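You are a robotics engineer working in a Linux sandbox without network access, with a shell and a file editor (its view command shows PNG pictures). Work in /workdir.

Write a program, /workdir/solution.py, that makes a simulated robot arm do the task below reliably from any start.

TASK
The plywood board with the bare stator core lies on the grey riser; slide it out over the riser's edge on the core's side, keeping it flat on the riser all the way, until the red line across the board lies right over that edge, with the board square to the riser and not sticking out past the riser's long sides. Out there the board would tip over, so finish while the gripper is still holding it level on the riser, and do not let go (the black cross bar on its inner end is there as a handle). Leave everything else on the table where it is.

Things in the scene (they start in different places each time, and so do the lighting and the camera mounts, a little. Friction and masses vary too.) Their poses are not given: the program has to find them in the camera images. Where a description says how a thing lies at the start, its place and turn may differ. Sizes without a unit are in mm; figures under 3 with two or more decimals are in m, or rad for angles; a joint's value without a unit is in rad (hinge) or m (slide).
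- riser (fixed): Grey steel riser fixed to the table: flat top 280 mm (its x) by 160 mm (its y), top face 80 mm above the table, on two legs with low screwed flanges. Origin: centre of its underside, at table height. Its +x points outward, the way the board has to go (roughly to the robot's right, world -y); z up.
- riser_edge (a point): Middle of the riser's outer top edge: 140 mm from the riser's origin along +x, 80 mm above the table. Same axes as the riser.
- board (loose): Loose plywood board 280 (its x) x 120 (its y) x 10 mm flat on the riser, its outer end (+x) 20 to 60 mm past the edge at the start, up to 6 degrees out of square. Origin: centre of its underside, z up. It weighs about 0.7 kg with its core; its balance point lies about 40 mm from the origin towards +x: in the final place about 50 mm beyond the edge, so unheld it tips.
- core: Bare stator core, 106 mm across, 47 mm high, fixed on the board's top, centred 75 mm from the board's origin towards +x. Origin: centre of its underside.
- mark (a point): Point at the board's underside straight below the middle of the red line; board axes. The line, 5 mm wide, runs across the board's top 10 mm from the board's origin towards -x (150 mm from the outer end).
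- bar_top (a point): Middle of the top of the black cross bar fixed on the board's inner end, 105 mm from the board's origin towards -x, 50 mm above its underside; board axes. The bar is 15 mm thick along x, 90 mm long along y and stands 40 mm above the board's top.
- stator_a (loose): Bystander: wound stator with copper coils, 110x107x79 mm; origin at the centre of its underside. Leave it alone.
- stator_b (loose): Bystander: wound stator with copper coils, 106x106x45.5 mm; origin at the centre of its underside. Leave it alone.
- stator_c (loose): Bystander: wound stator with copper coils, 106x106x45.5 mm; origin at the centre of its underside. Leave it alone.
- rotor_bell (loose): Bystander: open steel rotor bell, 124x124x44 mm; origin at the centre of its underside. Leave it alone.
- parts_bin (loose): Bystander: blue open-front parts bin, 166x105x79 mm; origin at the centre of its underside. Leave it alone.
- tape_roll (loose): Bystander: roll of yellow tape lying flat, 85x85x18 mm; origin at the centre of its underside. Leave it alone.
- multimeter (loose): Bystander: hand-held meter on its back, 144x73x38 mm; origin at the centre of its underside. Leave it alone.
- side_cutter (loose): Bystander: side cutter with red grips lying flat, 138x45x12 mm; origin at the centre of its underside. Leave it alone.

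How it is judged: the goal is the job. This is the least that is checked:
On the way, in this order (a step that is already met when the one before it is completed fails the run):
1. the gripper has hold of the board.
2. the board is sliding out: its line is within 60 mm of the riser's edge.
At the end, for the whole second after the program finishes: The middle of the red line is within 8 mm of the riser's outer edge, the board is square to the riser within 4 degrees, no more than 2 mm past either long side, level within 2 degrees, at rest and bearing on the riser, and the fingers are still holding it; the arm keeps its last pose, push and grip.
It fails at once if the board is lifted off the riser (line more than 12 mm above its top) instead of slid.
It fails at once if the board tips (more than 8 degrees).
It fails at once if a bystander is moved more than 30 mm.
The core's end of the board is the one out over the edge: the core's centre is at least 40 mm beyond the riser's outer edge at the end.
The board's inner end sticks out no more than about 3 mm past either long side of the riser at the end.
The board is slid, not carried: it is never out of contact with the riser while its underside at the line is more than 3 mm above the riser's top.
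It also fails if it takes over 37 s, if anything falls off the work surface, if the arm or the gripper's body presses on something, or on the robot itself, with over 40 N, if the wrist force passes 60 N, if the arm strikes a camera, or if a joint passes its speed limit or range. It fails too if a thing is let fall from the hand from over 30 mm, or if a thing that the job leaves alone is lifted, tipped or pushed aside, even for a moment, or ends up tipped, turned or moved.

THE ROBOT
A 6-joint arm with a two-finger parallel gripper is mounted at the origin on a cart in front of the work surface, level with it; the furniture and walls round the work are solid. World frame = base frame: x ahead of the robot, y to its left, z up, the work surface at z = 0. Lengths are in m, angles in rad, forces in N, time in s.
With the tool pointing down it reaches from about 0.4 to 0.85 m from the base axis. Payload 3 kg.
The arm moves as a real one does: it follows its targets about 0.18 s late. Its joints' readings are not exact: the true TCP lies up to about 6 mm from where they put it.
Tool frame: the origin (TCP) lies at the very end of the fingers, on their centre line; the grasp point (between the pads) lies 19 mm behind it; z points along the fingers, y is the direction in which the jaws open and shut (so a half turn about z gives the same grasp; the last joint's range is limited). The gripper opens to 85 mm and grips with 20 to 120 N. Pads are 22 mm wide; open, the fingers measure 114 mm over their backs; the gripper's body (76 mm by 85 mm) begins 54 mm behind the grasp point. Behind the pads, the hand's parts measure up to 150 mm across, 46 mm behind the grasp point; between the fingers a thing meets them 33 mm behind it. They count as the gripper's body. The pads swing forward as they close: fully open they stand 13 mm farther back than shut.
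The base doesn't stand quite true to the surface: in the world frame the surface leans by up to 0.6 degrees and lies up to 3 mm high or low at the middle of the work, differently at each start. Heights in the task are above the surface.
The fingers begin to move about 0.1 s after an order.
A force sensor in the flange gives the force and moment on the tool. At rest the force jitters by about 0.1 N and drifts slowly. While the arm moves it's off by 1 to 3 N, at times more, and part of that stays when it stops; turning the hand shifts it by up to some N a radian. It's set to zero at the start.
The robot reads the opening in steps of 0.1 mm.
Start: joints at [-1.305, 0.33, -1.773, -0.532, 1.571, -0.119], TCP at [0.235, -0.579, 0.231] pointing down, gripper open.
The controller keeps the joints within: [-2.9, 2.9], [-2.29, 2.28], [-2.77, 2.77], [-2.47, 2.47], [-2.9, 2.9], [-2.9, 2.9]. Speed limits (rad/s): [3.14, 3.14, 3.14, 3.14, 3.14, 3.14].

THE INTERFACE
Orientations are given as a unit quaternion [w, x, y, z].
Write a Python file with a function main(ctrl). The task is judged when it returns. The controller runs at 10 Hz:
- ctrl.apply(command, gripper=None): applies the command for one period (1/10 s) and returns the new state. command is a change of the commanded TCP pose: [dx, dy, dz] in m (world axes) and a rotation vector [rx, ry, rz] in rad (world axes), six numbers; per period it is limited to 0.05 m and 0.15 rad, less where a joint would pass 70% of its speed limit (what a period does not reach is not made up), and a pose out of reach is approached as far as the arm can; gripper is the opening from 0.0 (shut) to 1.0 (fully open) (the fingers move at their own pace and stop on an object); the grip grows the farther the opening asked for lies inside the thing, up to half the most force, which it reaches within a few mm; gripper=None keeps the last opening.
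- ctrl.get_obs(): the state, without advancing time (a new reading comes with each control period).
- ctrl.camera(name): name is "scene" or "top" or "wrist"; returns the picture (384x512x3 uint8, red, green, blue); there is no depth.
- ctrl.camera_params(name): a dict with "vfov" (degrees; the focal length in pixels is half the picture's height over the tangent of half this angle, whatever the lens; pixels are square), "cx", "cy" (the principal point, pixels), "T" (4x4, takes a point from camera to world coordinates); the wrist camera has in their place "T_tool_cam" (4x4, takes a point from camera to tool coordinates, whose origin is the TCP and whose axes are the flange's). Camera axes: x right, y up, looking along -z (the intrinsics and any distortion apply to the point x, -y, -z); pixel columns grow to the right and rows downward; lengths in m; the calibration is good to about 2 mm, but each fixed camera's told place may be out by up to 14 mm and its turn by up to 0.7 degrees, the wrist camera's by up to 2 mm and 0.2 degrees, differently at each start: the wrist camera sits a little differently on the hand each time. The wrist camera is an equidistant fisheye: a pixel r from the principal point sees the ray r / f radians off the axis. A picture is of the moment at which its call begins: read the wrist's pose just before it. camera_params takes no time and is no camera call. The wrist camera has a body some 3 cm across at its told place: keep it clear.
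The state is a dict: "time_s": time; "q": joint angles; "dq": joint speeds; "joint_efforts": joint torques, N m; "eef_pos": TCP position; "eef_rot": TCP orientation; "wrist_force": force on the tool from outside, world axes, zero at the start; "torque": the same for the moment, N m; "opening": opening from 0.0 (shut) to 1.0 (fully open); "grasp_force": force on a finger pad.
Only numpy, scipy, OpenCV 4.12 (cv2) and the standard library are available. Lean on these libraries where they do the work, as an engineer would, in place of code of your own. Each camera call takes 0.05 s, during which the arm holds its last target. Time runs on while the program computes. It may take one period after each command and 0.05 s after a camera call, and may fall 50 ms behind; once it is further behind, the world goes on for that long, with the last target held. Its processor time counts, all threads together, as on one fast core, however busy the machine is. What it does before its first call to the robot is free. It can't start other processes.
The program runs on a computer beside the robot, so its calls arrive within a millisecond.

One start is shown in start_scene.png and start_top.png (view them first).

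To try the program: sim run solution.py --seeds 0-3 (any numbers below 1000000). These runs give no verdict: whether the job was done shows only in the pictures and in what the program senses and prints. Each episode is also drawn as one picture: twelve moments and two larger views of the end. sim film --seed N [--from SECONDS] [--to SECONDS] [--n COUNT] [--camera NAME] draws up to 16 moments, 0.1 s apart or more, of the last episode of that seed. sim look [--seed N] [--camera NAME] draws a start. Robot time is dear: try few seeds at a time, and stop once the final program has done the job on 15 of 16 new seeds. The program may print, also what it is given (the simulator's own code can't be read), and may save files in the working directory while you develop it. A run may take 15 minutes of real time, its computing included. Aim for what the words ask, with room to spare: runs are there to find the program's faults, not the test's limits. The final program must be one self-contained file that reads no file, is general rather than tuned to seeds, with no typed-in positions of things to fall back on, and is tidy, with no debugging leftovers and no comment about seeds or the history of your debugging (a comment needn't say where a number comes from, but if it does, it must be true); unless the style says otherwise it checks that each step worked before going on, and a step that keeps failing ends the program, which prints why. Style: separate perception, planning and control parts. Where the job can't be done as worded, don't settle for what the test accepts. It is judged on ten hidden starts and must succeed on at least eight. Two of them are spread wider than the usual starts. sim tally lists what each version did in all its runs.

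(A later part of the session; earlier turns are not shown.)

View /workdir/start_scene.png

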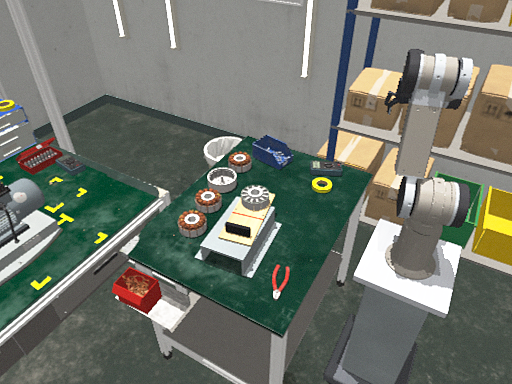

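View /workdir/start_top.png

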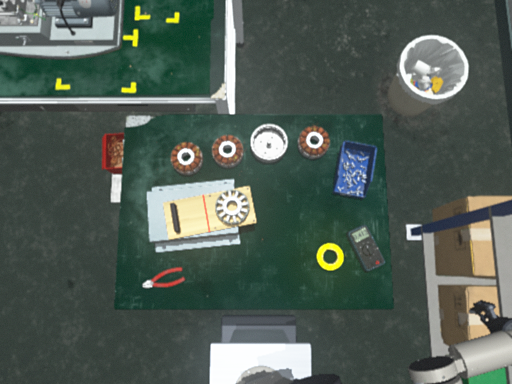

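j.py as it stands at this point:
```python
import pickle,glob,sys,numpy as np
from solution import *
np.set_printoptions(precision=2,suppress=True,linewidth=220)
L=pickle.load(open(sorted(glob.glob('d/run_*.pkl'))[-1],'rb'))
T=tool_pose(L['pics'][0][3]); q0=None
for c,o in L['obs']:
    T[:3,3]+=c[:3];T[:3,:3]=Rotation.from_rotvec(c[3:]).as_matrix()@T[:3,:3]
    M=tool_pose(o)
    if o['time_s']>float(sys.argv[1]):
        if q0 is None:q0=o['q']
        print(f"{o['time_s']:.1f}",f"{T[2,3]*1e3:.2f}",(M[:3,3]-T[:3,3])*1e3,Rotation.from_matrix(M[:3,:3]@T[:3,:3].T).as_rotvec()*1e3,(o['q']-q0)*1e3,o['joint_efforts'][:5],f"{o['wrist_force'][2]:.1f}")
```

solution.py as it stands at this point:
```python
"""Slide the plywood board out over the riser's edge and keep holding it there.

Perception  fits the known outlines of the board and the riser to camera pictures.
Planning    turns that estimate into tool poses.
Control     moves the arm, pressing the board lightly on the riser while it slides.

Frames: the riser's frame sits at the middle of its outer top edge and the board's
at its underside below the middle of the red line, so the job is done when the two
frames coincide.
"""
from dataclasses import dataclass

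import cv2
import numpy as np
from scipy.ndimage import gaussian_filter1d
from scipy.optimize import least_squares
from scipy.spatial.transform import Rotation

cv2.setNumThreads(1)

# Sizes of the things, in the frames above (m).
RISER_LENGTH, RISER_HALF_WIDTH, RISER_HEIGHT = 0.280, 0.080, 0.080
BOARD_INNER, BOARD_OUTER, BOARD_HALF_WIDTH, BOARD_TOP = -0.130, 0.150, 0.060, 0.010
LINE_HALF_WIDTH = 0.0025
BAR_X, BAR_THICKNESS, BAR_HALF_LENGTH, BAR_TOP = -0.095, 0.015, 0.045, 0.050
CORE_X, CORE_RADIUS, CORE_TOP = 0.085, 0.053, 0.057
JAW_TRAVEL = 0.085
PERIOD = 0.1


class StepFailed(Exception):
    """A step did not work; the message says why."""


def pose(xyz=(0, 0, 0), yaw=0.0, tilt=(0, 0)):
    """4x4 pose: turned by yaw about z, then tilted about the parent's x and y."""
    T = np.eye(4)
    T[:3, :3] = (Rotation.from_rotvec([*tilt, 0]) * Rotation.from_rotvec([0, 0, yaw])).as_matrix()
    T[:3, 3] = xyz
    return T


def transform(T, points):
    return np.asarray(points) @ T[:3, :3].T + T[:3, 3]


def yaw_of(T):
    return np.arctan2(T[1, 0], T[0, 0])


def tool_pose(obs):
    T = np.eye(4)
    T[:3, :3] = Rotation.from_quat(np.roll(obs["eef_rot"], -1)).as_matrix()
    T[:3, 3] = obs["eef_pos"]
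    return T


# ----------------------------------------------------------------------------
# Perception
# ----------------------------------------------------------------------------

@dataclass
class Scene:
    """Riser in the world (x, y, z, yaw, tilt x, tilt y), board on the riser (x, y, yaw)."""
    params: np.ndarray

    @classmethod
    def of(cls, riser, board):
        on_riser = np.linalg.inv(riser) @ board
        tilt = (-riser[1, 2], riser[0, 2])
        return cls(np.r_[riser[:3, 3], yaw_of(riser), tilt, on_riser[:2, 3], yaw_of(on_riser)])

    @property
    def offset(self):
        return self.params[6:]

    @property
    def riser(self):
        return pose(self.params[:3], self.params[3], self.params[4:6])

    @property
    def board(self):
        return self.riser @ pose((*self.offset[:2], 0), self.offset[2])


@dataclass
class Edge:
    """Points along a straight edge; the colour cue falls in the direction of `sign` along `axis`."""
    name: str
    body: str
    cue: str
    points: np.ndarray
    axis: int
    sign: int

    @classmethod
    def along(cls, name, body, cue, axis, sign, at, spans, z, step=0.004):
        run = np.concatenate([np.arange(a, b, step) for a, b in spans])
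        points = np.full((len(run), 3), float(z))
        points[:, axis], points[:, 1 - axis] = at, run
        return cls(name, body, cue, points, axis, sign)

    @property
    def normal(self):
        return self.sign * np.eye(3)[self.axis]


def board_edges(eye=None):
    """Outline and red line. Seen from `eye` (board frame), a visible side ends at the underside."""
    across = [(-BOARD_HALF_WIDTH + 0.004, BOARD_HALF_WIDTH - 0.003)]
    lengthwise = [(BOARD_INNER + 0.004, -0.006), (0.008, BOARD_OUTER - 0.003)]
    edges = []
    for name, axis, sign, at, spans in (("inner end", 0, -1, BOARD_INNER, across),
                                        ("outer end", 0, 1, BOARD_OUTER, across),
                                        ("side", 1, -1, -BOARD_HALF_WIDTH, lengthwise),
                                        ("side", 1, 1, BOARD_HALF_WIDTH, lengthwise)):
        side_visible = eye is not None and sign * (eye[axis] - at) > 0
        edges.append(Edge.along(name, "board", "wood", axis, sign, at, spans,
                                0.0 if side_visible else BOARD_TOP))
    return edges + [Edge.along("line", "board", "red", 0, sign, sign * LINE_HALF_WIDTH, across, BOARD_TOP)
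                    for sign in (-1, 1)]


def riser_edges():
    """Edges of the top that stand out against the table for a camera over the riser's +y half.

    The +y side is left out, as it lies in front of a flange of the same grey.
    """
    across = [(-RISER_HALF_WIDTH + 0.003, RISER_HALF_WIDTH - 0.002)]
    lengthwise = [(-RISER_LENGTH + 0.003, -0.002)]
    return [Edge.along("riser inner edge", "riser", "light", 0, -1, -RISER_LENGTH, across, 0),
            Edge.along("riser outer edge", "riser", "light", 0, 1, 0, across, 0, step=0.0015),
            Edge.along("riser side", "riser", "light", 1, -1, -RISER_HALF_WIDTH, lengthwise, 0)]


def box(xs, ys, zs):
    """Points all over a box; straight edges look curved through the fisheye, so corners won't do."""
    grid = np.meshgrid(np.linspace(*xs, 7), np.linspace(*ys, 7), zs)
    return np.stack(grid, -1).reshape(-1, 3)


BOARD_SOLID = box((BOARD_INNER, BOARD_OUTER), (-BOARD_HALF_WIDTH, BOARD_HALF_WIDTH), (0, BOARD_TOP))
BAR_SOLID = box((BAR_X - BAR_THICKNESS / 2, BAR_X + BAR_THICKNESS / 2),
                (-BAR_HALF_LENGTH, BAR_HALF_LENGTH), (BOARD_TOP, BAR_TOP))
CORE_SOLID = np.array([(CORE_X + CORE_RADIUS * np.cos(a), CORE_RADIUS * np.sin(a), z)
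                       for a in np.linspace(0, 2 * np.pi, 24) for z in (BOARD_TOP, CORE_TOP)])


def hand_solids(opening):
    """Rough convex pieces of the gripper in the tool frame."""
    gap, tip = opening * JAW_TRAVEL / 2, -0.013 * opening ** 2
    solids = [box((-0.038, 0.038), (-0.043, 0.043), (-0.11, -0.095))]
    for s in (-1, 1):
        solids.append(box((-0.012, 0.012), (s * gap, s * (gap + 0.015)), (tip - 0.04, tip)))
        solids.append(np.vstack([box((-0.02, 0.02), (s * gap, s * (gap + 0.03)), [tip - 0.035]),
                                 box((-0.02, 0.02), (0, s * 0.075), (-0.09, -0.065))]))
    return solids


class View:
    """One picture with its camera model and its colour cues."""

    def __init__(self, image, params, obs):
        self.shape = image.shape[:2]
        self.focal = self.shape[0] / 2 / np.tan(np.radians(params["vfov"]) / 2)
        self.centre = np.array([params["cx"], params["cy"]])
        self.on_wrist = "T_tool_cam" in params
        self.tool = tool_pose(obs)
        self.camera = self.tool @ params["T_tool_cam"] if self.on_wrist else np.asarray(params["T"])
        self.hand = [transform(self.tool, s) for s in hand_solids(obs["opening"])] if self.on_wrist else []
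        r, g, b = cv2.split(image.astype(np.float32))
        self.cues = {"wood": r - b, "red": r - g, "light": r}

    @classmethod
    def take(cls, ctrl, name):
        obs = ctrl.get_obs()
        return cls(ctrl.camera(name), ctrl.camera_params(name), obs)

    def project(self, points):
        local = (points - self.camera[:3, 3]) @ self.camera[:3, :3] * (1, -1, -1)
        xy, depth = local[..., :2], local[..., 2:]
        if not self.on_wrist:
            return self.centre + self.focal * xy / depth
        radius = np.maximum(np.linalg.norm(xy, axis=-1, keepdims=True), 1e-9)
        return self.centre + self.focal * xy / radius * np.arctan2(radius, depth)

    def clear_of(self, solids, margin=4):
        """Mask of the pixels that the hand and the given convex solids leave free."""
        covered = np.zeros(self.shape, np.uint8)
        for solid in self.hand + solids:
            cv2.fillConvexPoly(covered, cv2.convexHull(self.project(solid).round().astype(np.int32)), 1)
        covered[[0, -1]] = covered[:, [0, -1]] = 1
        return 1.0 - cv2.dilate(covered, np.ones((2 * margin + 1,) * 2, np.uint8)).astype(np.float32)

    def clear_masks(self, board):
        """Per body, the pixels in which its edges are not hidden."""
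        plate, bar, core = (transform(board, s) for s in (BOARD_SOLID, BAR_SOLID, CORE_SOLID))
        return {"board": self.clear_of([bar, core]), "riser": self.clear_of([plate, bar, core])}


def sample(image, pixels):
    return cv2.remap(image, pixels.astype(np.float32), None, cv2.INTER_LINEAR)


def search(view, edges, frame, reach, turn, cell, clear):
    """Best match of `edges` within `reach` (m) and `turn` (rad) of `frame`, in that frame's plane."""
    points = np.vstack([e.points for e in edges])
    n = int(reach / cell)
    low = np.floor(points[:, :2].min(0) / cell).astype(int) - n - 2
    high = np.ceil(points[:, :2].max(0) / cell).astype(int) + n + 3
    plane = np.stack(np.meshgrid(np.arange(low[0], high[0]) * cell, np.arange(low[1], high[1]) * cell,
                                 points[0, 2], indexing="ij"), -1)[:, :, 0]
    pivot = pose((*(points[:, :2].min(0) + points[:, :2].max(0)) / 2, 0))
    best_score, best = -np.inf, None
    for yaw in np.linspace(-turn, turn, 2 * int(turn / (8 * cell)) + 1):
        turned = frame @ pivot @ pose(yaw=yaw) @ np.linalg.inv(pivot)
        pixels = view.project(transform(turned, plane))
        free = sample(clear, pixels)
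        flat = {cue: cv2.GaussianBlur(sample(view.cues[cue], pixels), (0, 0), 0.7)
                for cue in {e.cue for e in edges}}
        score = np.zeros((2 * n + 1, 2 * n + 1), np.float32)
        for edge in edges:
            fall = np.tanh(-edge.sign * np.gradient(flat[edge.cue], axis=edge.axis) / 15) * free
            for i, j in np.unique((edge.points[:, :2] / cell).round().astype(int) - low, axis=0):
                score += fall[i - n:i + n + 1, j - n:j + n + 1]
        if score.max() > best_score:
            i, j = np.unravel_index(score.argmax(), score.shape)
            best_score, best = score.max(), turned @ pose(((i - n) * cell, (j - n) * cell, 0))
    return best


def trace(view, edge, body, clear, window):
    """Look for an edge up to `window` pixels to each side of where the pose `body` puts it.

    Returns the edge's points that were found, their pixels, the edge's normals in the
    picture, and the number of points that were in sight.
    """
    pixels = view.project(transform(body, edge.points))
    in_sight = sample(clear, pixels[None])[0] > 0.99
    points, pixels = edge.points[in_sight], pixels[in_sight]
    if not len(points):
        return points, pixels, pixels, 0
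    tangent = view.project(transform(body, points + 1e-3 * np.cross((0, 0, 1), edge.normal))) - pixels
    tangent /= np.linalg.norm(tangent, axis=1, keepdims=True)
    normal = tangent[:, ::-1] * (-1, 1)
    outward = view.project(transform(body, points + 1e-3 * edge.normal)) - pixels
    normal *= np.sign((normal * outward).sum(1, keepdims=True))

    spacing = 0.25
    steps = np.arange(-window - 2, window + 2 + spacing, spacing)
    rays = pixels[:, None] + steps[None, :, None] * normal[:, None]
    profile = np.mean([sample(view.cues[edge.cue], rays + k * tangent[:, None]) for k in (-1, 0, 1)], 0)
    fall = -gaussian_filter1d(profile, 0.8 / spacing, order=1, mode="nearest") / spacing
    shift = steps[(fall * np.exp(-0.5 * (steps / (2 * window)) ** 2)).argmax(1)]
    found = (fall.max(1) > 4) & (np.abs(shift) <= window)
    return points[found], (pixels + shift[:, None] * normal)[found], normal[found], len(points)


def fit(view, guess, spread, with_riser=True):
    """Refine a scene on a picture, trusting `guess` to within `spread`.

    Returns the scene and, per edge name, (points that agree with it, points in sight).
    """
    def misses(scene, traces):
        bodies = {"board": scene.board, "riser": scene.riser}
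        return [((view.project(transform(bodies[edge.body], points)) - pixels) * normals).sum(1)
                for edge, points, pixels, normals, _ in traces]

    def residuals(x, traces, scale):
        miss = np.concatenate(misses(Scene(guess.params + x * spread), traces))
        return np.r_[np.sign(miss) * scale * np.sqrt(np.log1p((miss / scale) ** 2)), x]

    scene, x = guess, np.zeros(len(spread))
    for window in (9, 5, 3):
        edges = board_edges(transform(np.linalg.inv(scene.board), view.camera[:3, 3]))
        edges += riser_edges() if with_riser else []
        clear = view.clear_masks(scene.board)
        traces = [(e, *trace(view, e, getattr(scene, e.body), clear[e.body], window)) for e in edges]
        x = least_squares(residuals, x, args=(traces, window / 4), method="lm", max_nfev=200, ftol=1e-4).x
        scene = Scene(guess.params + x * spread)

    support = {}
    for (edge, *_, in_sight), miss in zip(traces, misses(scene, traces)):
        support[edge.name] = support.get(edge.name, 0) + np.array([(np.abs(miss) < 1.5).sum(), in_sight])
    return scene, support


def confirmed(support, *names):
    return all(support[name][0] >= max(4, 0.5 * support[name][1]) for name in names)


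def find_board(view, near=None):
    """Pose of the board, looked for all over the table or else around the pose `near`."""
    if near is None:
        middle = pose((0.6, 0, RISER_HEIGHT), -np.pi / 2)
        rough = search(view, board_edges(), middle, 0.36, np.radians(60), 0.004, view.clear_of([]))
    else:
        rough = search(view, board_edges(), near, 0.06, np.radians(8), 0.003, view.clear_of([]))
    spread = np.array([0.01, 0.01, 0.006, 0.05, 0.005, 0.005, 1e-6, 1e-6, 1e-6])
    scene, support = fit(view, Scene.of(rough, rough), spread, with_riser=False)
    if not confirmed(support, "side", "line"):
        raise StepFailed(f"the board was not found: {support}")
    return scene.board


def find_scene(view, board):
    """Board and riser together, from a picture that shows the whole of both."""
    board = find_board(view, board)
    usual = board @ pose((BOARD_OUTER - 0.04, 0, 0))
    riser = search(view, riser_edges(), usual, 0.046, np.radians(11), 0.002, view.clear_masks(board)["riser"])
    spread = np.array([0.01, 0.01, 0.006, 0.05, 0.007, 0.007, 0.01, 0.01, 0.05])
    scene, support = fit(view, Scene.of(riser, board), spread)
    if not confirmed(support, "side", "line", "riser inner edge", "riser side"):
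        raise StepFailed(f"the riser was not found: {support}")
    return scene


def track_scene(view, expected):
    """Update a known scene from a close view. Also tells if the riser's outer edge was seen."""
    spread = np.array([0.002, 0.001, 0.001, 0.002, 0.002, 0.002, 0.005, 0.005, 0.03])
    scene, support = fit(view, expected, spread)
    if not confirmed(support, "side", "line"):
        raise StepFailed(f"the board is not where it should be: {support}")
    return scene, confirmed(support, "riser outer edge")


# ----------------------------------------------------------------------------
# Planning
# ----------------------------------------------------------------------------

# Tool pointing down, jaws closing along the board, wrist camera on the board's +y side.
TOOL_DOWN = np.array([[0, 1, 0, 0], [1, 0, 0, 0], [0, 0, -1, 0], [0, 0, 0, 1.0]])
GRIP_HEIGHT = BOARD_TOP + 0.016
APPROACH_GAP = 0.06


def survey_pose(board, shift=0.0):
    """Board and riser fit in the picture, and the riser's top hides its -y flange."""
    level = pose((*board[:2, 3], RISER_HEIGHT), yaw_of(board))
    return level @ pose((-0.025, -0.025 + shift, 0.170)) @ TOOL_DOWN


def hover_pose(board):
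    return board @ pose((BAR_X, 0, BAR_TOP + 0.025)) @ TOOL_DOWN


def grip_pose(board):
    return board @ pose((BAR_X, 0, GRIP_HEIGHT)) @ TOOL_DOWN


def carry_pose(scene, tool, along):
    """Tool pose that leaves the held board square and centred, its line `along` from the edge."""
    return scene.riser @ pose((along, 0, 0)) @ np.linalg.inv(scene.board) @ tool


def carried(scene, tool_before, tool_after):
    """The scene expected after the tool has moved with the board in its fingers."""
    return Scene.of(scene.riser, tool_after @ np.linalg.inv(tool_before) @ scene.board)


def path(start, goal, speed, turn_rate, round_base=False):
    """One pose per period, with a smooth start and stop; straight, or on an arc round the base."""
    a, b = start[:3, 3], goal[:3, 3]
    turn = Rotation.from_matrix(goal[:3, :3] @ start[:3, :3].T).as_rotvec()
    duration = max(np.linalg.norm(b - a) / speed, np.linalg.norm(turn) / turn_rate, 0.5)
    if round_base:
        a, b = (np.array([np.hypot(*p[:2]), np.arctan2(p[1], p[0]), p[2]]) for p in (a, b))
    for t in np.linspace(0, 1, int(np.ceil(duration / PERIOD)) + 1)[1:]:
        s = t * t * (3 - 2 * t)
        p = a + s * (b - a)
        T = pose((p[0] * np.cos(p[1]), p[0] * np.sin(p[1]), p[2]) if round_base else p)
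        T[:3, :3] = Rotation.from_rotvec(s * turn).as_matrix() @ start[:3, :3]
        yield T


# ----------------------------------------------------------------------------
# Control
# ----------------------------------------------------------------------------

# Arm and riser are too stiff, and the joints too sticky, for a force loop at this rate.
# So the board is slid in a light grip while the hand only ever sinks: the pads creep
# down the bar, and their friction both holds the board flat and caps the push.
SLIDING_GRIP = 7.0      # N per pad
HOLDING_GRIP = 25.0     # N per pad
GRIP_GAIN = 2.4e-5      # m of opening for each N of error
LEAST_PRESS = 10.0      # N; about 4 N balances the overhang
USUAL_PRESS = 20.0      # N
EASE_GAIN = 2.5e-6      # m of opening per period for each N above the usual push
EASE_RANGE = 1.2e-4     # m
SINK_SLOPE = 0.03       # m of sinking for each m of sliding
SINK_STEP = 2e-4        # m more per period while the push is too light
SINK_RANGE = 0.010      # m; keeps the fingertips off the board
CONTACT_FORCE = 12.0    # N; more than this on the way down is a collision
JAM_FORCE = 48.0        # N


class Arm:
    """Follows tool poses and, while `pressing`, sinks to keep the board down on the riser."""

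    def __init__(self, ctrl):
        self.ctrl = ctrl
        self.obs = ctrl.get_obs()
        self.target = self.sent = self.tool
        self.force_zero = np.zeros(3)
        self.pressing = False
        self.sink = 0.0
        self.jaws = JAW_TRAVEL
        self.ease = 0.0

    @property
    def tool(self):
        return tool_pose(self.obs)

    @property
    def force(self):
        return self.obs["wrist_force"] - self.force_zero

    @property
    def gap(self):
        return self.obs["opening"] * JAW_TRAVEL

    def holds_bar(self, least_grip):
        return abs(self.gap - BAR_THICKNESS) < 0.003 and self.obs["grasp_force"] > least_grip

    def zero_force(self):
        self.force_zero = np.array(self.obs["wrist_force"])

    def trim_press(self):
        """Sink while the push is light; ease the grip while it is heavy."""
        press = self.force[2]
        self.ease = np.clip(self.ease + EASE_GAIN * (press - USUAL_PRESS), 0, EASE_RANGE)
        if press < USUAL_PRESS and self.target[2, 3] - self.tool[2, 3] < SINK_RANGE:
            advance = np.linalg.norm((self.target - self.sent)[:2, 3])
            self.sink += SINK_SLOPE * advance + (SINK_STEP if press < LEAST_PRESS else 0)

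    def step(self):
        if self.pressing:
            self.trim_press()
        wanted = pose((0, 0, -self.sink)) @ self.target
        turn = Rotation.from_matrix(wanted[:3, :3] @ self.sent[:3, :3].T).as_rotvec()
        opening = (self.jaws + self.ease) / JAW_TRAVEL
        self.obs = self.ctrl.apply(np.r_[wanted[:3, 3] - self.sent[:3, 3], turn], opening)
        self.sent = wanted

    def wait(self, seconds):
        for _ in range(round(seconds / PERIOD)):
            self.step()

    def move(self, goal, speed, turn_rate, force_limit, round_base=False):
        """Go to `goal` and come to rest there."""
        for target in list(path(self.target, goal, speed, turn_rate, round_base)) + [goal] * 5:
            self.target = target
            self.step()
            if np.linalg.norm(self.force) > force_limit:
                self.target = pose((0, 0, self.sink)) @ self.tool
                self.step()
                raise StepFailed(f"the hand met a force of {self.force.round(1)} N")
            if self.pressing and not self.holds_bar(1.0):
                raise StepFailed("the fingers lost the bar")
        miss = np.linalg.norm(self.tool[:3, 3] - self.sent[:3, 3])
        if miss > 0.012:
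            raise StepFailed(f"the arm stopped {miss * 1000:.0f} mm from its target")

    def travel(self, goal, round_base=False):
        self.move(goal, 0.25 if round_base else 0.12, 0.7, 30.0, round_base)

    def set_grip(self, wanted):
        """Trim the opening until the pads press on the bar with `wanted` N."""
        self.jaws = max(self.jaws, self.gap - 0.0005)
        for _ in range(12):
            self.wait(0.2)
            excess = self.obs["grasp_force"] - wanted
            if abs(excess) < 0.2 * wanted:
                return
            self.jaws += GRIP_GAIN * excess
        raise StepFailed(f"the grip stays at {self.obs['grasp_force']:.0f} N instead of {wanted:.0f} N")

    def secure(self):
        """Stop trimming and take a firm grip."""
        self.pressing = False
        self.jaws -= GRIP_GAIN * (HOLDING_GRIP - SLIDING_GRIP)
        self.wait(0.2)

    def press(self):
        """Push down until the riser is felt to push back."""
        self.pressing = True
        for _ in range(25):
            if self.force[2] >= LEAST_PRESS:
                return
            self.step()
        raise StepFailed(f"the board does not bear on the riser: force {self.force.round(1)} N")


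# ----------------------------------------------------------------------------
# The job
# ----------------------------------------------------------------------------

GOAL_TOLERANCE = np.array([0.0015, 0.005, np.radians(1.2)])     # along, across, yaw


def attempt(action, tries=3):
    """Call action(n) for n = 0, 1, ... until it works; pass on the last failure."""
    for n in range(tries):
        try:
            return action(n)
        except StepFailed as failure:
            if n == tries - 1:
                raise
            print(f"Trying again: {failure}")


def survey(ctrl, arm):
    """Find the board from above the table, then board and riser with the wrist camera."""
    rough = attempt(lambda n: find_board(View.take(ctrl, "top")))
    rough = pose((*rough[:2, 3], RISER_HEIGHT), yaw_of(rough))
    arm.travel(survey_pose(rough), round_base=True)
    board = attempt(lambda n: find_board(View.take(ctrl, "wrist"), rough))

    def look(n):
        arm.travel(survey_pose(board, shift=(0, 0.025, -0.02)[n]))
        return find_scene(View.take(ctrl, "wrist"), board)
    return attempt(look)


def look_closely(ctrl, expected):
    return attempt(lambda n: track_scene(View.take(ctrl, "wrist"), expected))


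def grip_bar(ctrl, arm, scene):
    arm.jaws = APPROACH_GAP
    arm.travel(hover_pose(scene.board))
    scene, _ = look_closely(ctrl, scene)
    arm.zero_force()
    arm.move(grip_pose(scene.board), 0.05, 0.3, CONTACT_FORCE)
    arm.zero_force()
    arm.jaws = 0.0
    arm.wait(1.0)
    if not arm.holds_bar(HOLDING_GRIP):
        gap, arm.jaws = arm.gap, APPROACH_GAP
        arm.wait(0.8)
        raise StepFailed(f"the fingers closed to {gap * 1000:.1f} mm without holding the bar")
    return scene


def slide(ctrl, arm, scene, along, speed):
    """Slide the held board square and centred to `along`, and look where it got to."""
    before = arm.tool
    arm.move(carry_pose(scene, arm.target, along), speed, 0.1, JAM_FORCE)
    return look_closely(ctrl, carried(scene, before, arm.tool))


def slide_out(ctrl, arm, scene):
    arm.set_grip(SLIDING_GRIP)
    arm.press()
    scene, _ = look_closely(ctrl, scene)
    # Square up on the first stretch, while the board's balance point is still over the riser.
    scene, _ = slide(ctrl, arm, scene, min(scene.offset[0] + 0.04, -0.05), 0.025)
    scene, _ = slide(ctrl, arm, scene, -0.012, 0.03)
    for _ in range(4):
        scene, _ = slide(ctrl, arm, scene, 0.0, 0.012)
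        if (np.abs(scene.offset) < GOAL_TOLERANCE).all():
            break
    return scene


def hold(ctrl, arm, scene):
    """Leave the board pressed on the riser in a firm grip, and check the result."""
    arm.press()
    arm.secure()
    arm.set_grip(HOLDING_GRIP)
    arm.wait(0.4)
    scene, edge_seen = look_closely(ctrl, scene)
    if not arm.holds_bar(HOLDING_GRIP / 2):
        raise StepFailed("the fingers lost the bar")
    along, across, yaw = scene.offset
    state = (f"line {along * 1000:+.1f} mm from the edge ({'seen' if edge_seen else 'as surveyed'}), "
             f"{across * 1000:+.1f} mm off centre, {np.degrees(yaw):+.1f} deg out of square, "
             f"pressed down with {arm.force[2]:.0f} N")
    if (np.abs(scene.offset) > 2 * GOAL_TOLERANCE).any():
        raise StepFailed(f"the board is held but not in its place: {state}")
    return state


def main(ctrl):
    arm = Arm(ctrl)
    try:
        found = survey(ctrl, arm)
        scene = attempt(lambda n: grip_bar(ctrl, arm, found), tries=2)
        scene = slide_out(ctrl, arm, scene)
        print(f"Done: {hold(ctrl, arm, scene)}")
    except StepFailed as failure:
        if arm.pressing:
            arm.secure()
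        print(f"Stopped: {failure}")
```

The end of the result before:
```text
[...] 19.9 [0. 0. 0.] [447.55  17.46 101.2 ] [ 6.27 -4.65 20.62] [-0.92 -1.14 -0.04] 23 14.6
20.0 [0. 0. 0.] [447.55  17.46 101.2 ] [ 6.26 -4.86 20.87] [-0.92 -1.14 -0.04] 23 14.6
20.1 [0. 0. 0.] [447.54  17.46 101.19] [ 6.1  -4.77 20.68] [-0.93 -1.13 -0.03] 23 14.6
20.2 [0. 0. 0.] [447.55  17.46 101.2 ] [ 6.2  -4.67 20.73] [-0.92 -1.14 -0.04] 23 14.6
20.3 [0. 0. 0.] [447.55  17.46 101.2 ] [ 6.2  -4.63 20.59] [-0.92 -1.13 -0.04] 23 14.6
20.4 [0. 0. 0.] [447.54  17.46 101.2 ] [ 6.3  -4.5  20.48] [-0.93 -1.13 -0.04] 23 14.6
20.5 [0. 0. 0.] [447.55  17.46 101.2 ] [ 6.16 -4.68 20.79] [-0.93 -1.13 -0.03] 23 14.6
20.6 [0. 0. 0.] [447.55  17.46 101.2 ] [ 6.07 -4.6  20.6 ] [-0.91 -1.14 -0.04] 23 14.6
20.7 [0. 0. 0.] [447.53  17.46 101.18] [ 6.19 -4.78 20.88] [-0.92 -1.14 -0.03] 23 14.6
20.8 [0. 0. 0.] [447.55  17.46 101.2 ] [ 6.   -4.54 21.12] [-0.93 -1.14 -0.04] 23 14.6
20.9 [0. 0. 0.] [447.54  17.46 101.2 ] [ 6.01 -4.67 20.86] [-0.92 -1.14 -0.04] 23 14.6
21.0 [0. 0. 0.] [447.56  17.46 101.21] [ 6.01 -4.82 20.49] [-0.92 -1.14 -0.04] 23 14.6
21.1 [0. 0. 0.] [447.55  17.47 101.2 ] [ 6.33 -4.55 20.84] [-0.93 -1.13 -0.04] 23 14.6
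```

```bash
cd /workdir; python3 - <<'E'
s=open('solution.py').read()
def rep(a,b):
    global s
    assert s.count(a)==1,a
    s=s.replace(a,b)
rep('''        if press < USUAL_PRESS and self.target[2, 3] - self.tool[2, 3] < SINK_RANGE:
            advance = np.linalg.norm((self.target - self.sent)[:2, 3])
            self.sink += SINK_SLOPE * advance + (SINK_STEP if press < LEAST_PRESS else 0)
''','''        depth = self.target[2, 3] - self.tool[2, 3]
        if depth > SINK_RANGE:
            return
        if press < USUAL_PRESS:
            self.sink += SINK_SLOPE * np.linalg.norm((self.target - self.sent)[:2, 3])
        if press < LIGHT_PRESS:
            # A command left above the hand would pull it up as soon as the joints come unstuck.
            self.sink = max(self.sink, depth + 2 * SINK_STEP) + SINK_STEP
''')
rep('''LEAST_PRESS = 10.0      # N; about 4 N balances the overhang
''','''LEAST_PRESS = 10.0      # N; about 4 N balances the overhang
LIGHT_PRESS = 14.0      # N
''')
rep("SINK_STEP = 2e-4        # m more per period while the push is too light","SINK_STEP = 3e-4        # m more per period while the push is light")
rep("SINK_RANGE = 0.010 ","SINK_RANGE = 0.011 ")
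rep("GRIP_HEIGHT = BOARD_TOP + 0.016","GRIP_HEIGHT = BOARD_TOP + 0.017")
rep("np.array([0.0015, 0.005,","np.array([0.002, 0.005,")
rep('find_board(View.take(ctrl, "top")))','find_board(View.take(ctrl, ("top", "scene")[n % 2])), tries=4)')
rep('"""Find the board from above the table, then','"""Find the board with a fixed camera, then')
open('solution.py','w').write(s)
s=open('harness.txt').read().replace("""{_t.time():.0f}_{_L['pics'][0][2]['vfov']:.3f}""","""{_t.time():.3f}_{_L['pics'][0][2]['cx']:.3f}""")
open('harness.txt','w').write(s)
E
mv d/run_* old/; cat solution.py harness.txt > dev.py; sim run dev.py --seeds 3; sim run dev.py --seeds 7-8;  python3 ana.py 3 | grep -v '^  *[0-9]'
```

```text
seed 3: ran (20.37 s, 0.67 s of it while the program computed)
  peaks (forces smoothed over 0.04 s; joint_speed as a share of its limit): {'wrist_N': 30.74, 'joint_speed': 0.22}
  printed:
    Done: line -0.4 mm from the edge (seen), +1.0 mm off centre, +0.3 deg out of square, pressed down with 28 N
seed 3 drawn, picture: /workdir/pics/film_14_3.png
1 run
seed 7: ran (20.73 s, 0.73 s of it while the program computed)
  peaks (forces smoothed over 0.04 s; joint_speed as a share of its limit): {'wrist_N': 32.41, 'joint_speed': 0.22}
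  printed:
    Done: line +0.1 mm from the edge (seen), -0.5 mm off centre, -0.3 deg out of square, pressed down with 15 N
seed 8: ran (19.46 s, 0.66 s of it while the program computed)
  peaks (forces smoothed over 0.04 s; joint_speed as a share of its limit): {'wrist_N': 25.58, 'joint_speed': 0.22}
  printed:
    Done: line -0.4 mm from the edge (seen), -2.2 mm off centre, -0.1 deg out of square, pressed down with 24 N
seed 7 drawn, picture: /workdir/pics/film_16_7.png
seed 8 drawn, picture: /workdir/pics/film_16_8.png
2 run
d/run_1799214015.221_252.517.pkl
  F min [-11.03  -6.52  -3.1 ] max [ 0.79  5.42 28.7 ] Fz in slide min 5.1742093770642565 end [-10.82  -3.52  28.7 ] grip 22.512633204460144 14.680913348946133 t 18.9167
  tip above board 18.1 11.4 grip min 7.1 Fz 2 2 2 3 3 -3 -3 -3 -3 7 23 24 23 19 16 20 19 20 22 22 22 22 23 22 22 22 22 22 21 22 21 20 20 20 19 19 16 18 17 19 17 18 18 21 20 19 20 21 21 19 20 22 17 17 16 15 14 5 6 12 19 20 19 20 21 19 18 18 16 19 20 22 22 22 23 21 22 22 21 26 26 26 26 28 28 28
d/run_1799214047.800_252.517.pkl
  F min [-8.62 -5.81 -3.24] max [ 0.88  2.42 24.15] Fz in slide min 13.924831656873415 end [-7.59 -4.15 24.06] grip 22.845379114151 14.680913348946133 t 18.0083
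  tip above board 18.0 9.7 grip min 9.8 Fz 2 2 2 2 1 -3 -3 -3 -3 4 18 20 20 19 17 17 19 20 17 19 17 19 21 21 19 19 20 21 20 20 19 19 19 19 19 19 17 17 15 19 19 19 20 20 20 20 20 21 22 23 21 21 21 18 18 18 17 16 18 17 18 14 19 20 20 20 20 21 22 22 22 22 22 24 24 24
d/run_1799214048.976_252.517.pkl
  F min [-12.44  -7.39  -3.2 ] max [ 3.87  4.74 30.35] Fz in slide min 9.182868783757757 end [-5.62 -4.38 15.51] grip 20.151095688343048 14.680913348946133 t 19.2833
  tip above board 17.8 1.7 grip min 4.6 Fz 4 4 4 4 4 -3 -3 -3 -3 -3 13 21 16 14 20 21 27 29 30 30 30 29 28 27 28 27 27 27 27 27 27 27 27 28 28 27 27 27 23 21 17 14 10 9 10 11 12 13 14 15 15 16 16 16 15 16 16 15 15 15 15 15 15 15 14 13 12 12 12 12 12 12 12 12 12 12 12 16 16 15 16 15
```

```bash
cd /workdir; python3 ana.py 1 v | grep -v Fz | awk '$1>9.5 || NR<10' | cut -c1-130; python3 j.py 10.3 | cut -c1-190 | awk 'NR%2'
```

```text
d/run_1799214048.976_252.517.pkl
    5.5 [ 488.66   93.54   85.25 -100.27    0.52   -0.58 -117.85    7.08    3.69] 29/29 4/4 100/100 58/58 39/39 5/5 69/69
    7.2 [ 488.45   93.39   85.59 -100.27    0.51   -0.6  -117.86    6.6     3.64] 27/27 0/0 58/58 49/49 26/26 0/0 0/0
   10.7 [ 488.36   93.28   85.7  -100.28    0.51   -0.59 -117.95    6.53    3.63] 16/16 0/0 42/42 39/39 24/24 0/0 0/0
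   12.8 [ 488.68   93.13   85.75 -100.28    0.51   -0.58  -84.16    0.58    1.76] 16/16 0/0 41/41 39/39 27/27 0/0 0/0
   15.9 [ 488.75   93.47   85.72 -100.24    0.44   -0.59  -10.06   -2.74   -1.43] 14/14 0/0 38/39 36/36 5/5 13/13 0/0
   17.3 [ 488.71   93.5    85.81 -100.22    0.42   -0.58   -0.     -0.59   -0.31] 14/14 0/0 37/39 36/36 2/2 11/11 0/0
   18.2 [ 488.73   93.5    85.83 -100.21    0.4    -0.58    0.06   -0.54   -0.27] 14/14 0/0 38/39 36/36 2/2 11/11 0/0
8.9 [0. 0. 0.] [526.64 302.06 115.47] [0. 0. 0.] [0. 0. 0.] 0 60.0
9.6 [0. 0. 0.] [526.77 302.19 115.64] [ 1.25 -2.17  4.17] [-0.46 -0.2  -0.06] 62 13.6
9.7 [0. 0. 0.] [526.78 302.19 115.65] [ 1.24 -2.05  4.4 ] [-0.47 -0.21 -0.06] 62 13.6
9.8 [0. 0. 0.] [526.78 302.2  115.65] [ 0.92 -2.39  4.15] [-0.47 -0.21 -0.06] 62 13.6
9.9 [0. 0. 0.] [526.77 302.19 115.64] [ 1.17 -2.28  4.28] [-0.46 -0.21 -0.05] 62 13.6
10.0 [0. 0. 0.] [526.79 302.19 115.66] [ 1.23 -2.19  4.16] [-0.47 -0.21 -0.06] 62 13.6
10.1 [0. 0. 0.] [526.78 302.2  115.65] [ 1.05 -2.01  4.25] [-0.46 -0.21 -0.05] 62 13.6
10.2 [0. 0. 0.] [526.74 302.18 115.6 ] [-0.18 -0.33 -3.13] [-0.03  0.05 -0.04] 20 14.6
10.3 [0. 0. 0.] [526.74 302.18 115.59] [-0.23 -0.14 -3.  ] [-0.06  0.04 -0.04] 20 14.6
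10.4 [0. 0. 0.] [526.74 302.17 115.59] [ 0.38 -0.23 -3.17] [-0.06 -0.03 -0.04] 7 14.8
10.5 [ 0.  -0.  -0.3] [526.75 302.17 115.6 ] [ 0.21 -0.33 -3.05] [-0.05 -0.03 -0.03] 7 14.8
10.6 [ 0.  -0.  -0.3] [526.74 302.17 115.59] [ 0.1  -0.39 -3.2 ] [-0.06 -0.03 -0.04] 7 14.8
10.7 [ 0.  -0.  -0.3] [526.76 302.18 115.42] [ 1.88 -4.56 12.93] [-0.81 -0.35 -0.04] 9 14.8
10.8 [ 0.45 -0.01 -0.31] [526.76 302.2  115.4 ] [ 3.87 -7.39 20.84] [-1.4  -0.72 -0.04] 10 14.8
10.9 [ 1.26 -0.01 -0.  ] [526.79 302.2  115.41] [ 3.34 -5.75 16.3 ] [-1.12 -0.66 -0.05] 10 14.8
11.0 [ 1.96 -0.02 -0.06] [526.7  302.16 115.42] [-4.41  4.74 14.03] [ 0.74  0.79 -0.03] 9 14.8
11.1 [ 2.55 -0.03 -0.38] [526.39 302.09 115.3 ] [-8.13  4.62 20.03] [0.83 1.46 0.03] 10 14.8
11.2 [ 3.01 -0.03 -0.1 ] [525.04 301.54 114.12] [-8.99  3.27 21.1 ] [0.68 1.65 0.15] 11 14.8
11.3 [ 3.36 -0.04 -0.01] [523.6  300.79 112.83] [-11.05   3.2   27.04] [0.5  2.07 0.21] 14 14.8
11.4 [ 3.6  -0.04 -0.01] [522.78 298.74 112.39] [-11.59   1.34  29.31] [0.24 2.18 0.29] 16 14.8
11.5 [ 3.71 -0.04 -0.01] [522.14 295.61 112.35] [-12.08   0.51  29.76] [0.22 2.18 0.28] 16 14.8
11.6 [ 3.71 -0.04 -0.01] [521.49 292.15 112.31] [-12.37   0.99  30.35] [0.24 2.17 0.3 ] 16 14.8
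11.7 [ 3.6  -0.04 -0.01] [520.83 288.55 112.25] [-11.72   0.96  29.85] [0.24 2.21 0.29] 15 14.9
11.8 [ 3.36 -0.04 -0.01] [520.18 284.98 112.2 ] [-12.12   1.32  28.86] [0.24 2.21 0.28] 14 14.9
11.9 [ 3.01 -0.03 -0.01] [519.31 281.39 111.78] [-12.08   1.46  27.88] [0.22 2.09 0.26] 14 14.9
12.0 [ 2.55 -0.03 -0.  ] [518.75 278.22 111.75] [-12.02   0.83  26.9 ] [0.24 2.1  0.26] 14 14.9
12.1 [ 1.96 -0.02 -0.  ] [518.25 275.41 111.72] [-12.09   1.12  27.75] [0.25 2.1  0.27] 14 14.9
12.2 [ 1.26 -0.01 -0.  ] [517.84 273.1  111.7 ] [-12.03   1.5   27.29] [0.26 2.09 0.25] 14 14.9
12.3 [ 0.45 -0.   -0.  ] [517.53 271.39 111.68] [-11.72   1.69  27.28] [0.27 2.05 0.28] 15 14.9
12.4 [0. 0. 0.] [517.34 270.36 111.66] [-11.33   0.78  27.32] [0.27 2.07 0.28] 15 14.9
12.5 [0. 0. 0.] [517.25 269.88 111.66] [-11.54   1.27  27.42] [0.28 2.07 0.27] 15 14.9
12.6 [0. 0. 0.] [517.22 269.68 111.65] [-11.82   1.33  27.08] [0.28 2.08 0.27] 15 14.9
12.7 [0. 0. 0.] [517.2  269.61 111.65] [-11.89   1.19  27.2 ] [0.29 2.09 0.28] 15 14.9
12.8 [0. 0. 0.] [517.19 269.58 111.66] [-11.65   1.33  27.42] [0.28 2.08 0.28] 15 14.9
13.0 [ 0.34  0.01 -0.  ] [517.18 269.57 111.64] [-12.4    2.02  26.98] [0.4  2.16 0.28] 15 14.9
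13.1 [ 0.97  0.03 -0.  ] [517.15 269.55 111.64] [-12.44   3.93  27.76] [0.75 2.16 0.28] 15 14.9
13.2 [ 1.56  0.05 -0.  ] [517.03 268.88 111.64] [-12.12   1.33  28.26] [0.3  2.13 0.28] 15 14.9
13.3 [ 2.08  0.07 -0.  ] [516.84 267.68 111.63] [-11.77   1.56  27.14] [0.24 2.07 0.26] 15 14.9
13.4 [ 2.55  0.08 -0.  ] [516.62 265.99 111.61] [-11.23   0.96  27.08] [0.23 2.11 0.26] 14 14.9
13.5 [ 2.97  0.09 -0.  ] [516.33 263.83 111.58] [-11.64   1.28  27.04] [0.23 2.12 0.25] 14 14.9
13.6 [ 3.33  0.11 -0.01] [515.8  261.1  111.31] [-10.31   2.01  22.8 ] [0.26 1.85 0.2 ] 12 14.9
13.7 [ 3.63  0.12 -0.01] [514.96 257.83 110.64] [-9.33  0.75 20.58] [0.15 1.71 0.17] 11 14.9
13.8 [ 3.88  0.12 -0.01] [514.13 254.25 110.05] [-8.71  1.05 17.3 ] [0.16 1.57 0.14] 9 14.9
13.9 [ 4.08  0.13 -0.13] [513.26 250.39 109.46] [-8.03  0.39 13.67] [0.12 1.39 0.1 ] 7 14.9
14.0 [ 4.25  0.13 -3.7 ] [512.31 246.3  108.46] [-7.09  0.5  10.22] [0.08 1.2  0.06] 6 14.9
14.1 [ 4.31  0.14 -0.96] [511.61 242.13 106.9 ] [-6.37 -0.08  9.18] [0.01 1.13 0.03] 5 14.9
14.2 [ 4.34  0.14 -1.52] [511.08 237.95 105.54] [-6.04 -0.23 10.08] [-0.02  1.14  0.01] 5 14.9
14.3 [ 4.31  0.13 -1.33] [510.64 233.78 104.28] [-7.28 -0.36 10.74] [-0.02  1.25  0.01] 5 14.9
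14.4 [ 4.23  0.13 -1.22] [510.2  229.62 103.08] [-7.71  0.24 11.69] [-0.02  1.33  0.  ] 6 14.9
14.5 [ 4.09  0.13 -1.17] [509.74 225.47 101.88] [-7.63 -0.56 13.07] [-0.02  1.41  0.01] 7 14.9
14.6 [ 3.88  0.12 -0.01] [509.17 221.38 100.62] [-8.07  0.78 13.82] [-0.    1.45  0.01] 7 14.9
14.7 [ 3.63  0.12 -0.01] [508.47 217.37  99.38] [-8.38 -0.23 15.1 ] [0.   1.56 0.01] 7 14.9
14.8 [ 3.33  0.11 -0.01] [508.   213.64  99.19] [-8.37 -0.29 15.12] [-0.02  1.54  0.  ] 7 14.9
14.9 [ 2.97  0.09 -0.  ] [507.52 210.13  99.08] [-8.49  0.19 15.59] [-0.01  1.54  0.  ] 7 14.9
15.0 [ 2.55  0.08 -0.  ] [507.08 206.96  99.04] [-7.64  0.08 15.67] [-0.02  1.54  0.  ] 7 14.9
15.1 [ 2.08  0.07 -0.  ] [506.68 204.14  99.  ] [-8.28  0.56 16.15] [-0.01  1.55  0.  ] 7 14.9
15.2 [ 1.56  0.05 -0.  ] [506.36 201.74  98.98] [-8.5   0.25 15.09] [-0.02  1.54  0.  ] 7 14.9
15.3 [ 0.97  0.03 -0.  ] [506.08 199.83  98.96] [-7.92  0.4  15.64] [-0.02  1.54  0.  ] 7 14.9
15.4 [ 0.34  0.01 -0.  ] [505.89 198.45  98.94] [-8.21  0.2  15.82] [-0.01  1.54 -0.  ] 7 14.9
15.5 [0. 0. 0.] [505.78 197.63  98.94] [-8.3   0.14 15.32] [-0.02  1.54 -0.  ] 7 14.9
15.6 [0. 0. 0.] [505.71 197.25  98.92] [-8.36 -0.2  15.03] [-0.01  1.55  0.01] 7 14.9
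15.7 [0. 0. 0.] [505.7  197.1   98.94] [-8.34  0.01 15.3 ] [-0.    1.55 -0.  ] 7 14.9
15.8 [0. 0. 0.] [505.68 197.04  98.93] [-8.29  0.07 15.25] [-0.01  1.54 -0.  ] 7 14.9
15.9 [0. 0. 0.] [505.69 197.01  98.93] [-8.25 -0.03 15.28] [0.01 1.54 0.01] 7 14.9
16.0 [ 0.34  0.02 -0.  ] [505.68 197.02  98.93] [-9.02  0.77 14.82] [ 0.14  1.63 -0.01] 7 14.9
16.1 [ 0.92  0.05 -0.  ] [505.65 196.98  98.93] [-7.8   2.07 15.03] [ 0.37  1.44 -0.05] 7 14.9
16.2 [ 1.33  0.07 -0.  ] [505.38 196.31  98.53] [-7.98  0.51 14.34] [ 0.05  1.51 -0.04] 7 14.9
16.3 [ 1.57  0.08 -0.  ] [505.04 195.18  98.4 ] [-7.6  -0.38 13.27] [-0.01  1.44 -0.07] 7 14.9
16.4 [ 1.65  0.08 -0.  ] [504.86 193.83  98.39] [-6.97 -0.52 12.23] [-0.08  1.31 -0.1 ] 7 14.9
16.5 [ 1.57  0.08 -0.  ] [504.67 192.33  98.38] [-7.45 -0.38 12.31] [-0.1   1.29 -0.1 ] 7 14.9
16.6 [ 1.33  0.07 -0.  ] [504.48 190.8   98.35] [-7.24 -0.47 12.35] [-0.09  1.28 -0.1 ] 7 14.9
16.7 [ 0.92  0.05 -0.  ] [504.32 189.39  98.35] [-7.18 -0.43 11.95] [-0.08  1.28 -0.09] 7 14.9
16.8 [ 0.34  0.02 -0.  ] [504.18 188.27  98.33] [-7.28 -0.34 12.1 ] [-0.09  1.27 -0.1 ] 7 14.9
16.9 [0. 0. 0.] [504.09 187.56  98.33] [-7.06 -0.65 11.93] [-0.1   1.27 -0.09] 7 14.9
17.0 [0. 0. 0.] [504.05 187.21  98.32] [-7.02 -0.65 12.22] [-0.08  1.28 -0.09] 7 14.9
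17.1 [0. 0. 0.] [504.02 187.08  98.31] [-7.   -0.64 11.97] [-0.08  1.28 -0.09] 7 14.9
17.2 [0. 0. 0.] [504.02 187.03  98.31] [-6.75 -0.81 11.89] [-0.09  1.28 -0.08] 7 14.9
17.3 [0. 0. 0.] [504.02 187.02  98.31] [-7.22 -0.67 11.59] [-0.06  1.31 -0.09] 7 14.9
17.5 [0. 0. 0.] [504.02 187.01  98.32] [-7.34 -0.39 11.72] [-0.04  1.32 -0.1 ] 7 14.9
17.6 [0. 0. 0.] [504.03 187.01  98.33] [-5.33 -4.68 15.71] [-0.74  1.04 -0.12] 20 14.7
17.7 [0. 0. 0.] [504.04 187.01  98.34] [-5.54 -4.55 15.82] [-0.74  1.04 -0.11] 20 14.7
17.8 [0. 0. 0.] [504.03 187.02  98.34] [-5.42 -4.39 15.48] [-0.73  1.04 -0.11] 20 14.7
17.9 [0. 0. 0.] [504.03 187.02  98.34] [-5.58 -4.26 15.57] [-0.73  1.04 -0.12] 20 14.7
18.0 [0. 0. 0.] [504.03 187.02  98.33] [-5.63 -4.44 15.5 ] [-0.72  1.04 -0.12] 20 14.7
18.1 [0. 0. 0.] [504.02 187.02  98.33] [-5.39 -4.43 15.48] [-0.72  1.04 -0.11] 20 14.7
18.2 [0. 0. 0.] [504.02 187.02  98.32] [-5.62 -4.58 15.56] [-0.72  1.04 -0.11] 20 14.7
18.4 [0. 0. 0.] [504.03 187.03  98.34] [-5.59 -4.41 15.61] [-0.73  1.04 -0.11] 20 14.7
18.5 [0. 0. 0.] [504.02 187.02  98.33] [-5.37 -4.42 15.63] [-0.72  1.04 -0.12] 20 14.7
18.6 [0. 0. 0.] [504.03 187.02  98.33] [-5.6  -4.55 15.89] [-0.73  1.04 -0.11] 20 14.7
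18.7 [0. 0. 0.] [504.04 187.01  98.34] [-5.51 -4.42 15.57] [-0.72  1.04 -0.11] 20 14.7
18.8 [0. 0. 0.] [504.03 187.02  98.34] [-5.47 -4.65 15.59] [-0.73  1.03 -0.11] 20 14.7
18.9 [0. 0. 0.] [504.03 187.02  98.34] [-5.72 -4.42 15.71] [-0.72  1.04 -0.11] 20 14.7
19.0 [0. 0. 0.] [504.02 187.02  98.33] [-5.43 -4.15 15.6 ] [-0.72  1.03 -0.11] 20 14.7
19.1 [0. 0. 0.] [504.03 187.01  98.33] [-5.32 -4.27 15.4 ] [-0.72  1.04 -0.12] 20 14.7
19.2 [0. 0. 0.] [504.04 187.02  98.34] [-5.43 -4.21 15.59] [-0.72  1.04 -0.11] 20 14.7
19.3 [0. 0. 0.] [504.03 187.02  98.33] [-5.62 -4.38 15.51] [-0.72  1.04 -0.12] 20 14.7
10.4 114.85 [ 0.11 -0.14  0.74] [ 0.27 -1.7  -0.15] [0. 0. 0. 0. 0. 0.] [ 15.28 -11.18   1.11  -6.8    0.62] -2.8
10.6 114.25 [ 0.11 -0.13  1.34] [ 0.29 -1.7  -0.15] [-0.    0.    0.01  0.01  0.02 -0.  ] [15.28 -6.07  0.46 -7.53  0.56] -2.8
10.8 113.63 [0.21 0.34 1.77] [ 0.24 -1.56  0.58] [ 0.03  0.48  0.12 -0.21  0.04  0.01] [ 14.57  -1.24  -1.74 -10.57   0.52] 21.2
11.0 113.54 [0.77 3.46 1.89] [ 0.77 -2.96  5.69] [-0.01  0.53 -1.5  -3.36  0.06 -0.01] [ 5.66 -9.5  -6.22 -8.76  0.53] 14.5
11.2 113.01 [0.17 8.3  1.11] [ 0.76 -2.83 14.61] [  0.04   0.49  -8.34 -10.     0.23  -0.03] [-15.12 -33.87 -10.03  -6.74   0.57] 21.6
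11.4 112.94 [-0.76 12.33 -0.54] [ 2.46 -0.8  20.71] [ -3.76  -1.68 -20.25 -18.44   2.71   1.15] [-21.85 -48.99 -13.62  -4.69  -0.35] 29.8
11.6 112.86 [-0.63 13.03 -0.55] [ 2.38 -0.94 22.11] [-13.19  -9.3  -35.68 -26.29   2.74   2.12] [-21.68 -48.36 -13.68  -4.68  -0.29] 30.9
11.8 112.78 [-0.61 12.7  -0.58] [ 2.2  -0.92 22.29] [-23.65 -17.33 -51.79 -34.21   2.73   2.55] [-21.61 -48.02 -13.6   -4.69  -0.24] 29.4
12.0 112.72 [-0.97 11.39 -0.97] [ 1.73 -0.01 19.89] [-33.53 -24.37 -66.68 -41.     2.72   3.91] [-21.13 -49.09 -12.5   -5.23  -0.19] 27.4
12.2 112.69 [-1.27  9.44 -0.99] [ 1.65 -0.01 17.35] [-41.21 -29.95 -77.8  -46.47   2.71   3.9 ] [-20.92 -48.68 -12.35  -5.22  -0.16] 27.8
12.4 112.68 [-1.68  7.14 -1.02] [ 1.63  0.03 12.8 ] [-45.35 -32.93 -83.71 -49.36   2.71   5.02] [-20.73 -48.4  -12.22  -5.18  -0.14] 27.8
12.6 112.68 [-1.81  6.46 -1.04] [ 1.64  0.06 11.76] [-46.38 -33.64 -85.17 -50.08   2.73   5.02] [-20.83 -48.44 -12.3   -5.19  -0.13] 27.6
12.8 112.68 [-1.84  6.36 -1.02] [ 1.64  0.04 11.63] [-46.52 -33.79 -85.42 -50.2    2.71   5.02] [-20.85 -48.44 -12.31  -5.19  -0.13] 27.9
13.1 112.67 [-1.67  7.63 -1.03] [ 1.66 -0.16 12.17] [-46.53 -33.78 -85.75 -50.73   2.67   5.02] [-23.94 -51.73 -13.64  -4.69  -0.13] 28.3
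13.3 112.63 [-1.45  9.35 -1.  ] [ 1.97  0.29 10.67] [-49.58 -35.89 -89.46 -51.99   3.14   5.03] [-21.24 -48.93 -12.3   -5.24  -0.28] 27.7
13.5 112.57 [-1.14 10.97 -0.99] [1.97 0.23 7.02] [-55.57 -39.66 -97.16 -55.96   3.15   5.04] [-21.45 -48.54 -12.66  -5.29  -0.24] 27.6
13.7 112.50 [-1.46 11.87 -1.86] [0.99 2.44 7.06] [ -64.63  -44.67 -108.98  -60.31    3.06   -1.11] [-20.44 -52.8   -9.77  -7.02  -0.19] 21.1
13.9 112.30 [-1.98 12.3  -2.84] [-0.11  5.2   7.01] [ -76.04  -50.71 -123.47  -65.72    3.     -9.08] [-19.54 -56.78  -6.85  -8.92  -0.14] 14.2
14.1 107.56 [-2.36 12.47 -0.66] [-0.74  6.82  6.79] [ -89.06  -53.   -140.64  -78.78    2.97  -18.27] [-18.9  -49.96  -4.61 -10.56  -0.07] 9.7
14.3 104.64 [-2.05 12.65 -0.36] [-0.47  5.74  6.8 ] [-102.84  -53.   -158.04  -97.18    3.    -28.38] [-19.16 -46.73  -5.45 -10.17   0.02] 11.2
14.5 102.18 [-1.71 12.55 -0.3 ] [-0.22  4.67  6.81] [-116.77  -53.03 -174.61 -114.74    3.04  -38.8 ] [-19.61 -46.48  -6.87  -9.34   0.09] 13.6
14.7 102.10 [-1.86 11.89 -2.72] [-0.58  5.73  6.65] [-130.34  -53.45 -189.74 -128.23    3.08  -49.02] [-19.65 -55.93  -7.39  -8.91   0.16] 15.6
14.9 102.03 [-1.87 10.88 -2.96] [-0.6   5.43  6.21] [-142.7   -58.56 -202.49 -136.08    3.06  -58.26] [-19.73 -54.66  -7.63  -8.75   0.22] 16.1
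15.1 101.99 [-2.01  9.48 -2.98] [-0.62  5.36  5.63] [-153.03  -63.31 -212.73 -141.55    3.08  -66.04] [-19.63 -54.18  -7.66  -8.71   0.27] 16.6
15.3 101.96 [-2.24  7.67 -3.  ] [-0.68  5.38  4.83] [-160.52  -66.71 -219.93 -145.28    3.08  -71.66] [-19.47 -53.9   -7.56  -8.7    0.31] 16.1
15.5 101.96 [-2.49  5.81 -3.02] [-0.69  5.37  4.03] [-164.36  -68.45 -223.57 -147.16    3.08  -74.55] [-19.37 -53.73  -7.48  -8.69   0.33] 15.8
15.7 101.96 [-2.57  5.28 -3.02] [-0.69  5.37  3.79] [-165.29  -68.87 -224.44 -147.61    3.08  -75.25] [-19.45 -53.76  -7.52  -8.7    0.34] 15.8
15.9 101.96 [-2.58  5.19 -3.03] [-0.71  5.38  3.76] [-165.44  -68.93 -224.59 -147.69    3.07  -75.35] [-19.44 -53.76  -7.54  -8.69   0.33] 15.8
16.1 101.95 [-2.45  6.41 -3.02] [-0.72  5.24  1.6 ] [-165.45  -68.94 -224.86 -148.1     3.01  -76.35] [-21.13 -56.18  -8.41  -8.35   0.34] 15.5
16.3 101.92 [-2.68  7.48 -3.52] [-0.43  7.11 -2.2 ] [-168.76  -69.96 -227.75 -148.2     3.71  -83.11] [-19.38 -54.73  -6.94 -10.62   0.1 ] 13.8
16.5 101.89 [-2.63  7.84 -3.51] [-0.46  7.   -3.5 ] [-173.78  -72.1  -232.39 -150.76    3.67  -94.91] [-19.17 -55.65  -6.15  -9.71   0.12] 12.8
16.7 101.87 [-2.7   7.12 -3.52] [-0.49  7.02 -1.77] [-179.01  -74.26 -236.92 -153.05    3.69 -107.48] [-19.   -55.5   -6.05  -9.71   0.16] 12.4
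16.9 101.87 [-2.88  5.63 -3.54] [-0.55  7.01  1.92] [-182.27  -75.6  -239.73 -154.46    3.68 -115.29] [-18.86 -55.36  -5.97  -9.71   0.18] 12.4
17.1 101.87 [-2.95  5.15 -3.56] [-0.57  7.03  3.13] [-183.12  -75.94 -240.48 -154.84    3.68 -117.35] [-18.94 -55.37  -5.99  -9.71   0.18] 12.4
17.3 101.87 [-2.95  5.09 -3.56] [-0.56  7.02  3.32] [-183.25  -75.98 -240.58 -154.9     3.69 -117.67] [-19.02 -55.42  -6.03  -9.71   0.18] 12.1
17.6 101.87 [-2.94  5.08 -3.54] [-0.55  6.95  3.36] [-183.25  -76.   -240.61 -154.99    3.68 -117.71] [-19.05 -55.44  -6.06  -9.59   0.18] 16.2
17.8 101.87 [-2.94  5.09 -3.53] [-0.55  6.93  3.37] [-183.24  -76.02 -240.6  -154.99    3.67 -117.71] [-19.04 -55.44  -6.06  -9.6    0.18] 15.9
18.0 101.87 [-2.95  5.09 -3.53] [-0.56  6.94  3.37] [-183.23  -76.01 -240.61 -154.98    3.67 -117.7 ] [-19.05 -55.44  -6.07  -9.6    0.18] 16.0
18.2 101.87 [-2.95  5.09 -3.54] [-0.56  6.96  3.38] [-183.24  -76.   -240.62 -154.99    3.67 -117.72] [-19.05 -55.44  -6.06  -9.6    0.19] 16.0
18.5 101.87 [-2.95  5.09 -3.54] [-0.54  6.96  3.37] [-183.24  -76.01 -240.61 -154.98    3.69 -117.71] [-19.04 -55.45  -6.06  -9.6    0.18] 16.1
18.7 101.87 [-2.93  5.09 -3.52] [-0.55  6.92  3.36] [-183.25  -76.01 -240.58 -154.97    3.67 -117.7 ] [-19.05 -55.44  -6.07  -9.6    0.18] 16.0
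18.9 101.87 [-2.94  5.09 -3.53] [-0.55  6.92  3.35] [-183.23  -76.02 -240.6  -155.      3.67 -117.68] [-19.05 -55.44  -6.06  -9.6    0.18] 16.2
19.1 101.87 [-2.94  5.09 -3.54] [-0.56  6.94  3.36] [-183.24  -76.   -240.61 -154.99    3.67 -117.71] [-19.05 -55.45  -6.06  -9.59   0.17] 15.9
19.3 101.87 [-2.94  5.09 -3.54] [-0.54  6.95  3.38] [-183.23  -76.   -240.59 -154.97    3.69 -117.71] [-19.06 -55.45  -6.06  -9.59   0.18] 16.0
```

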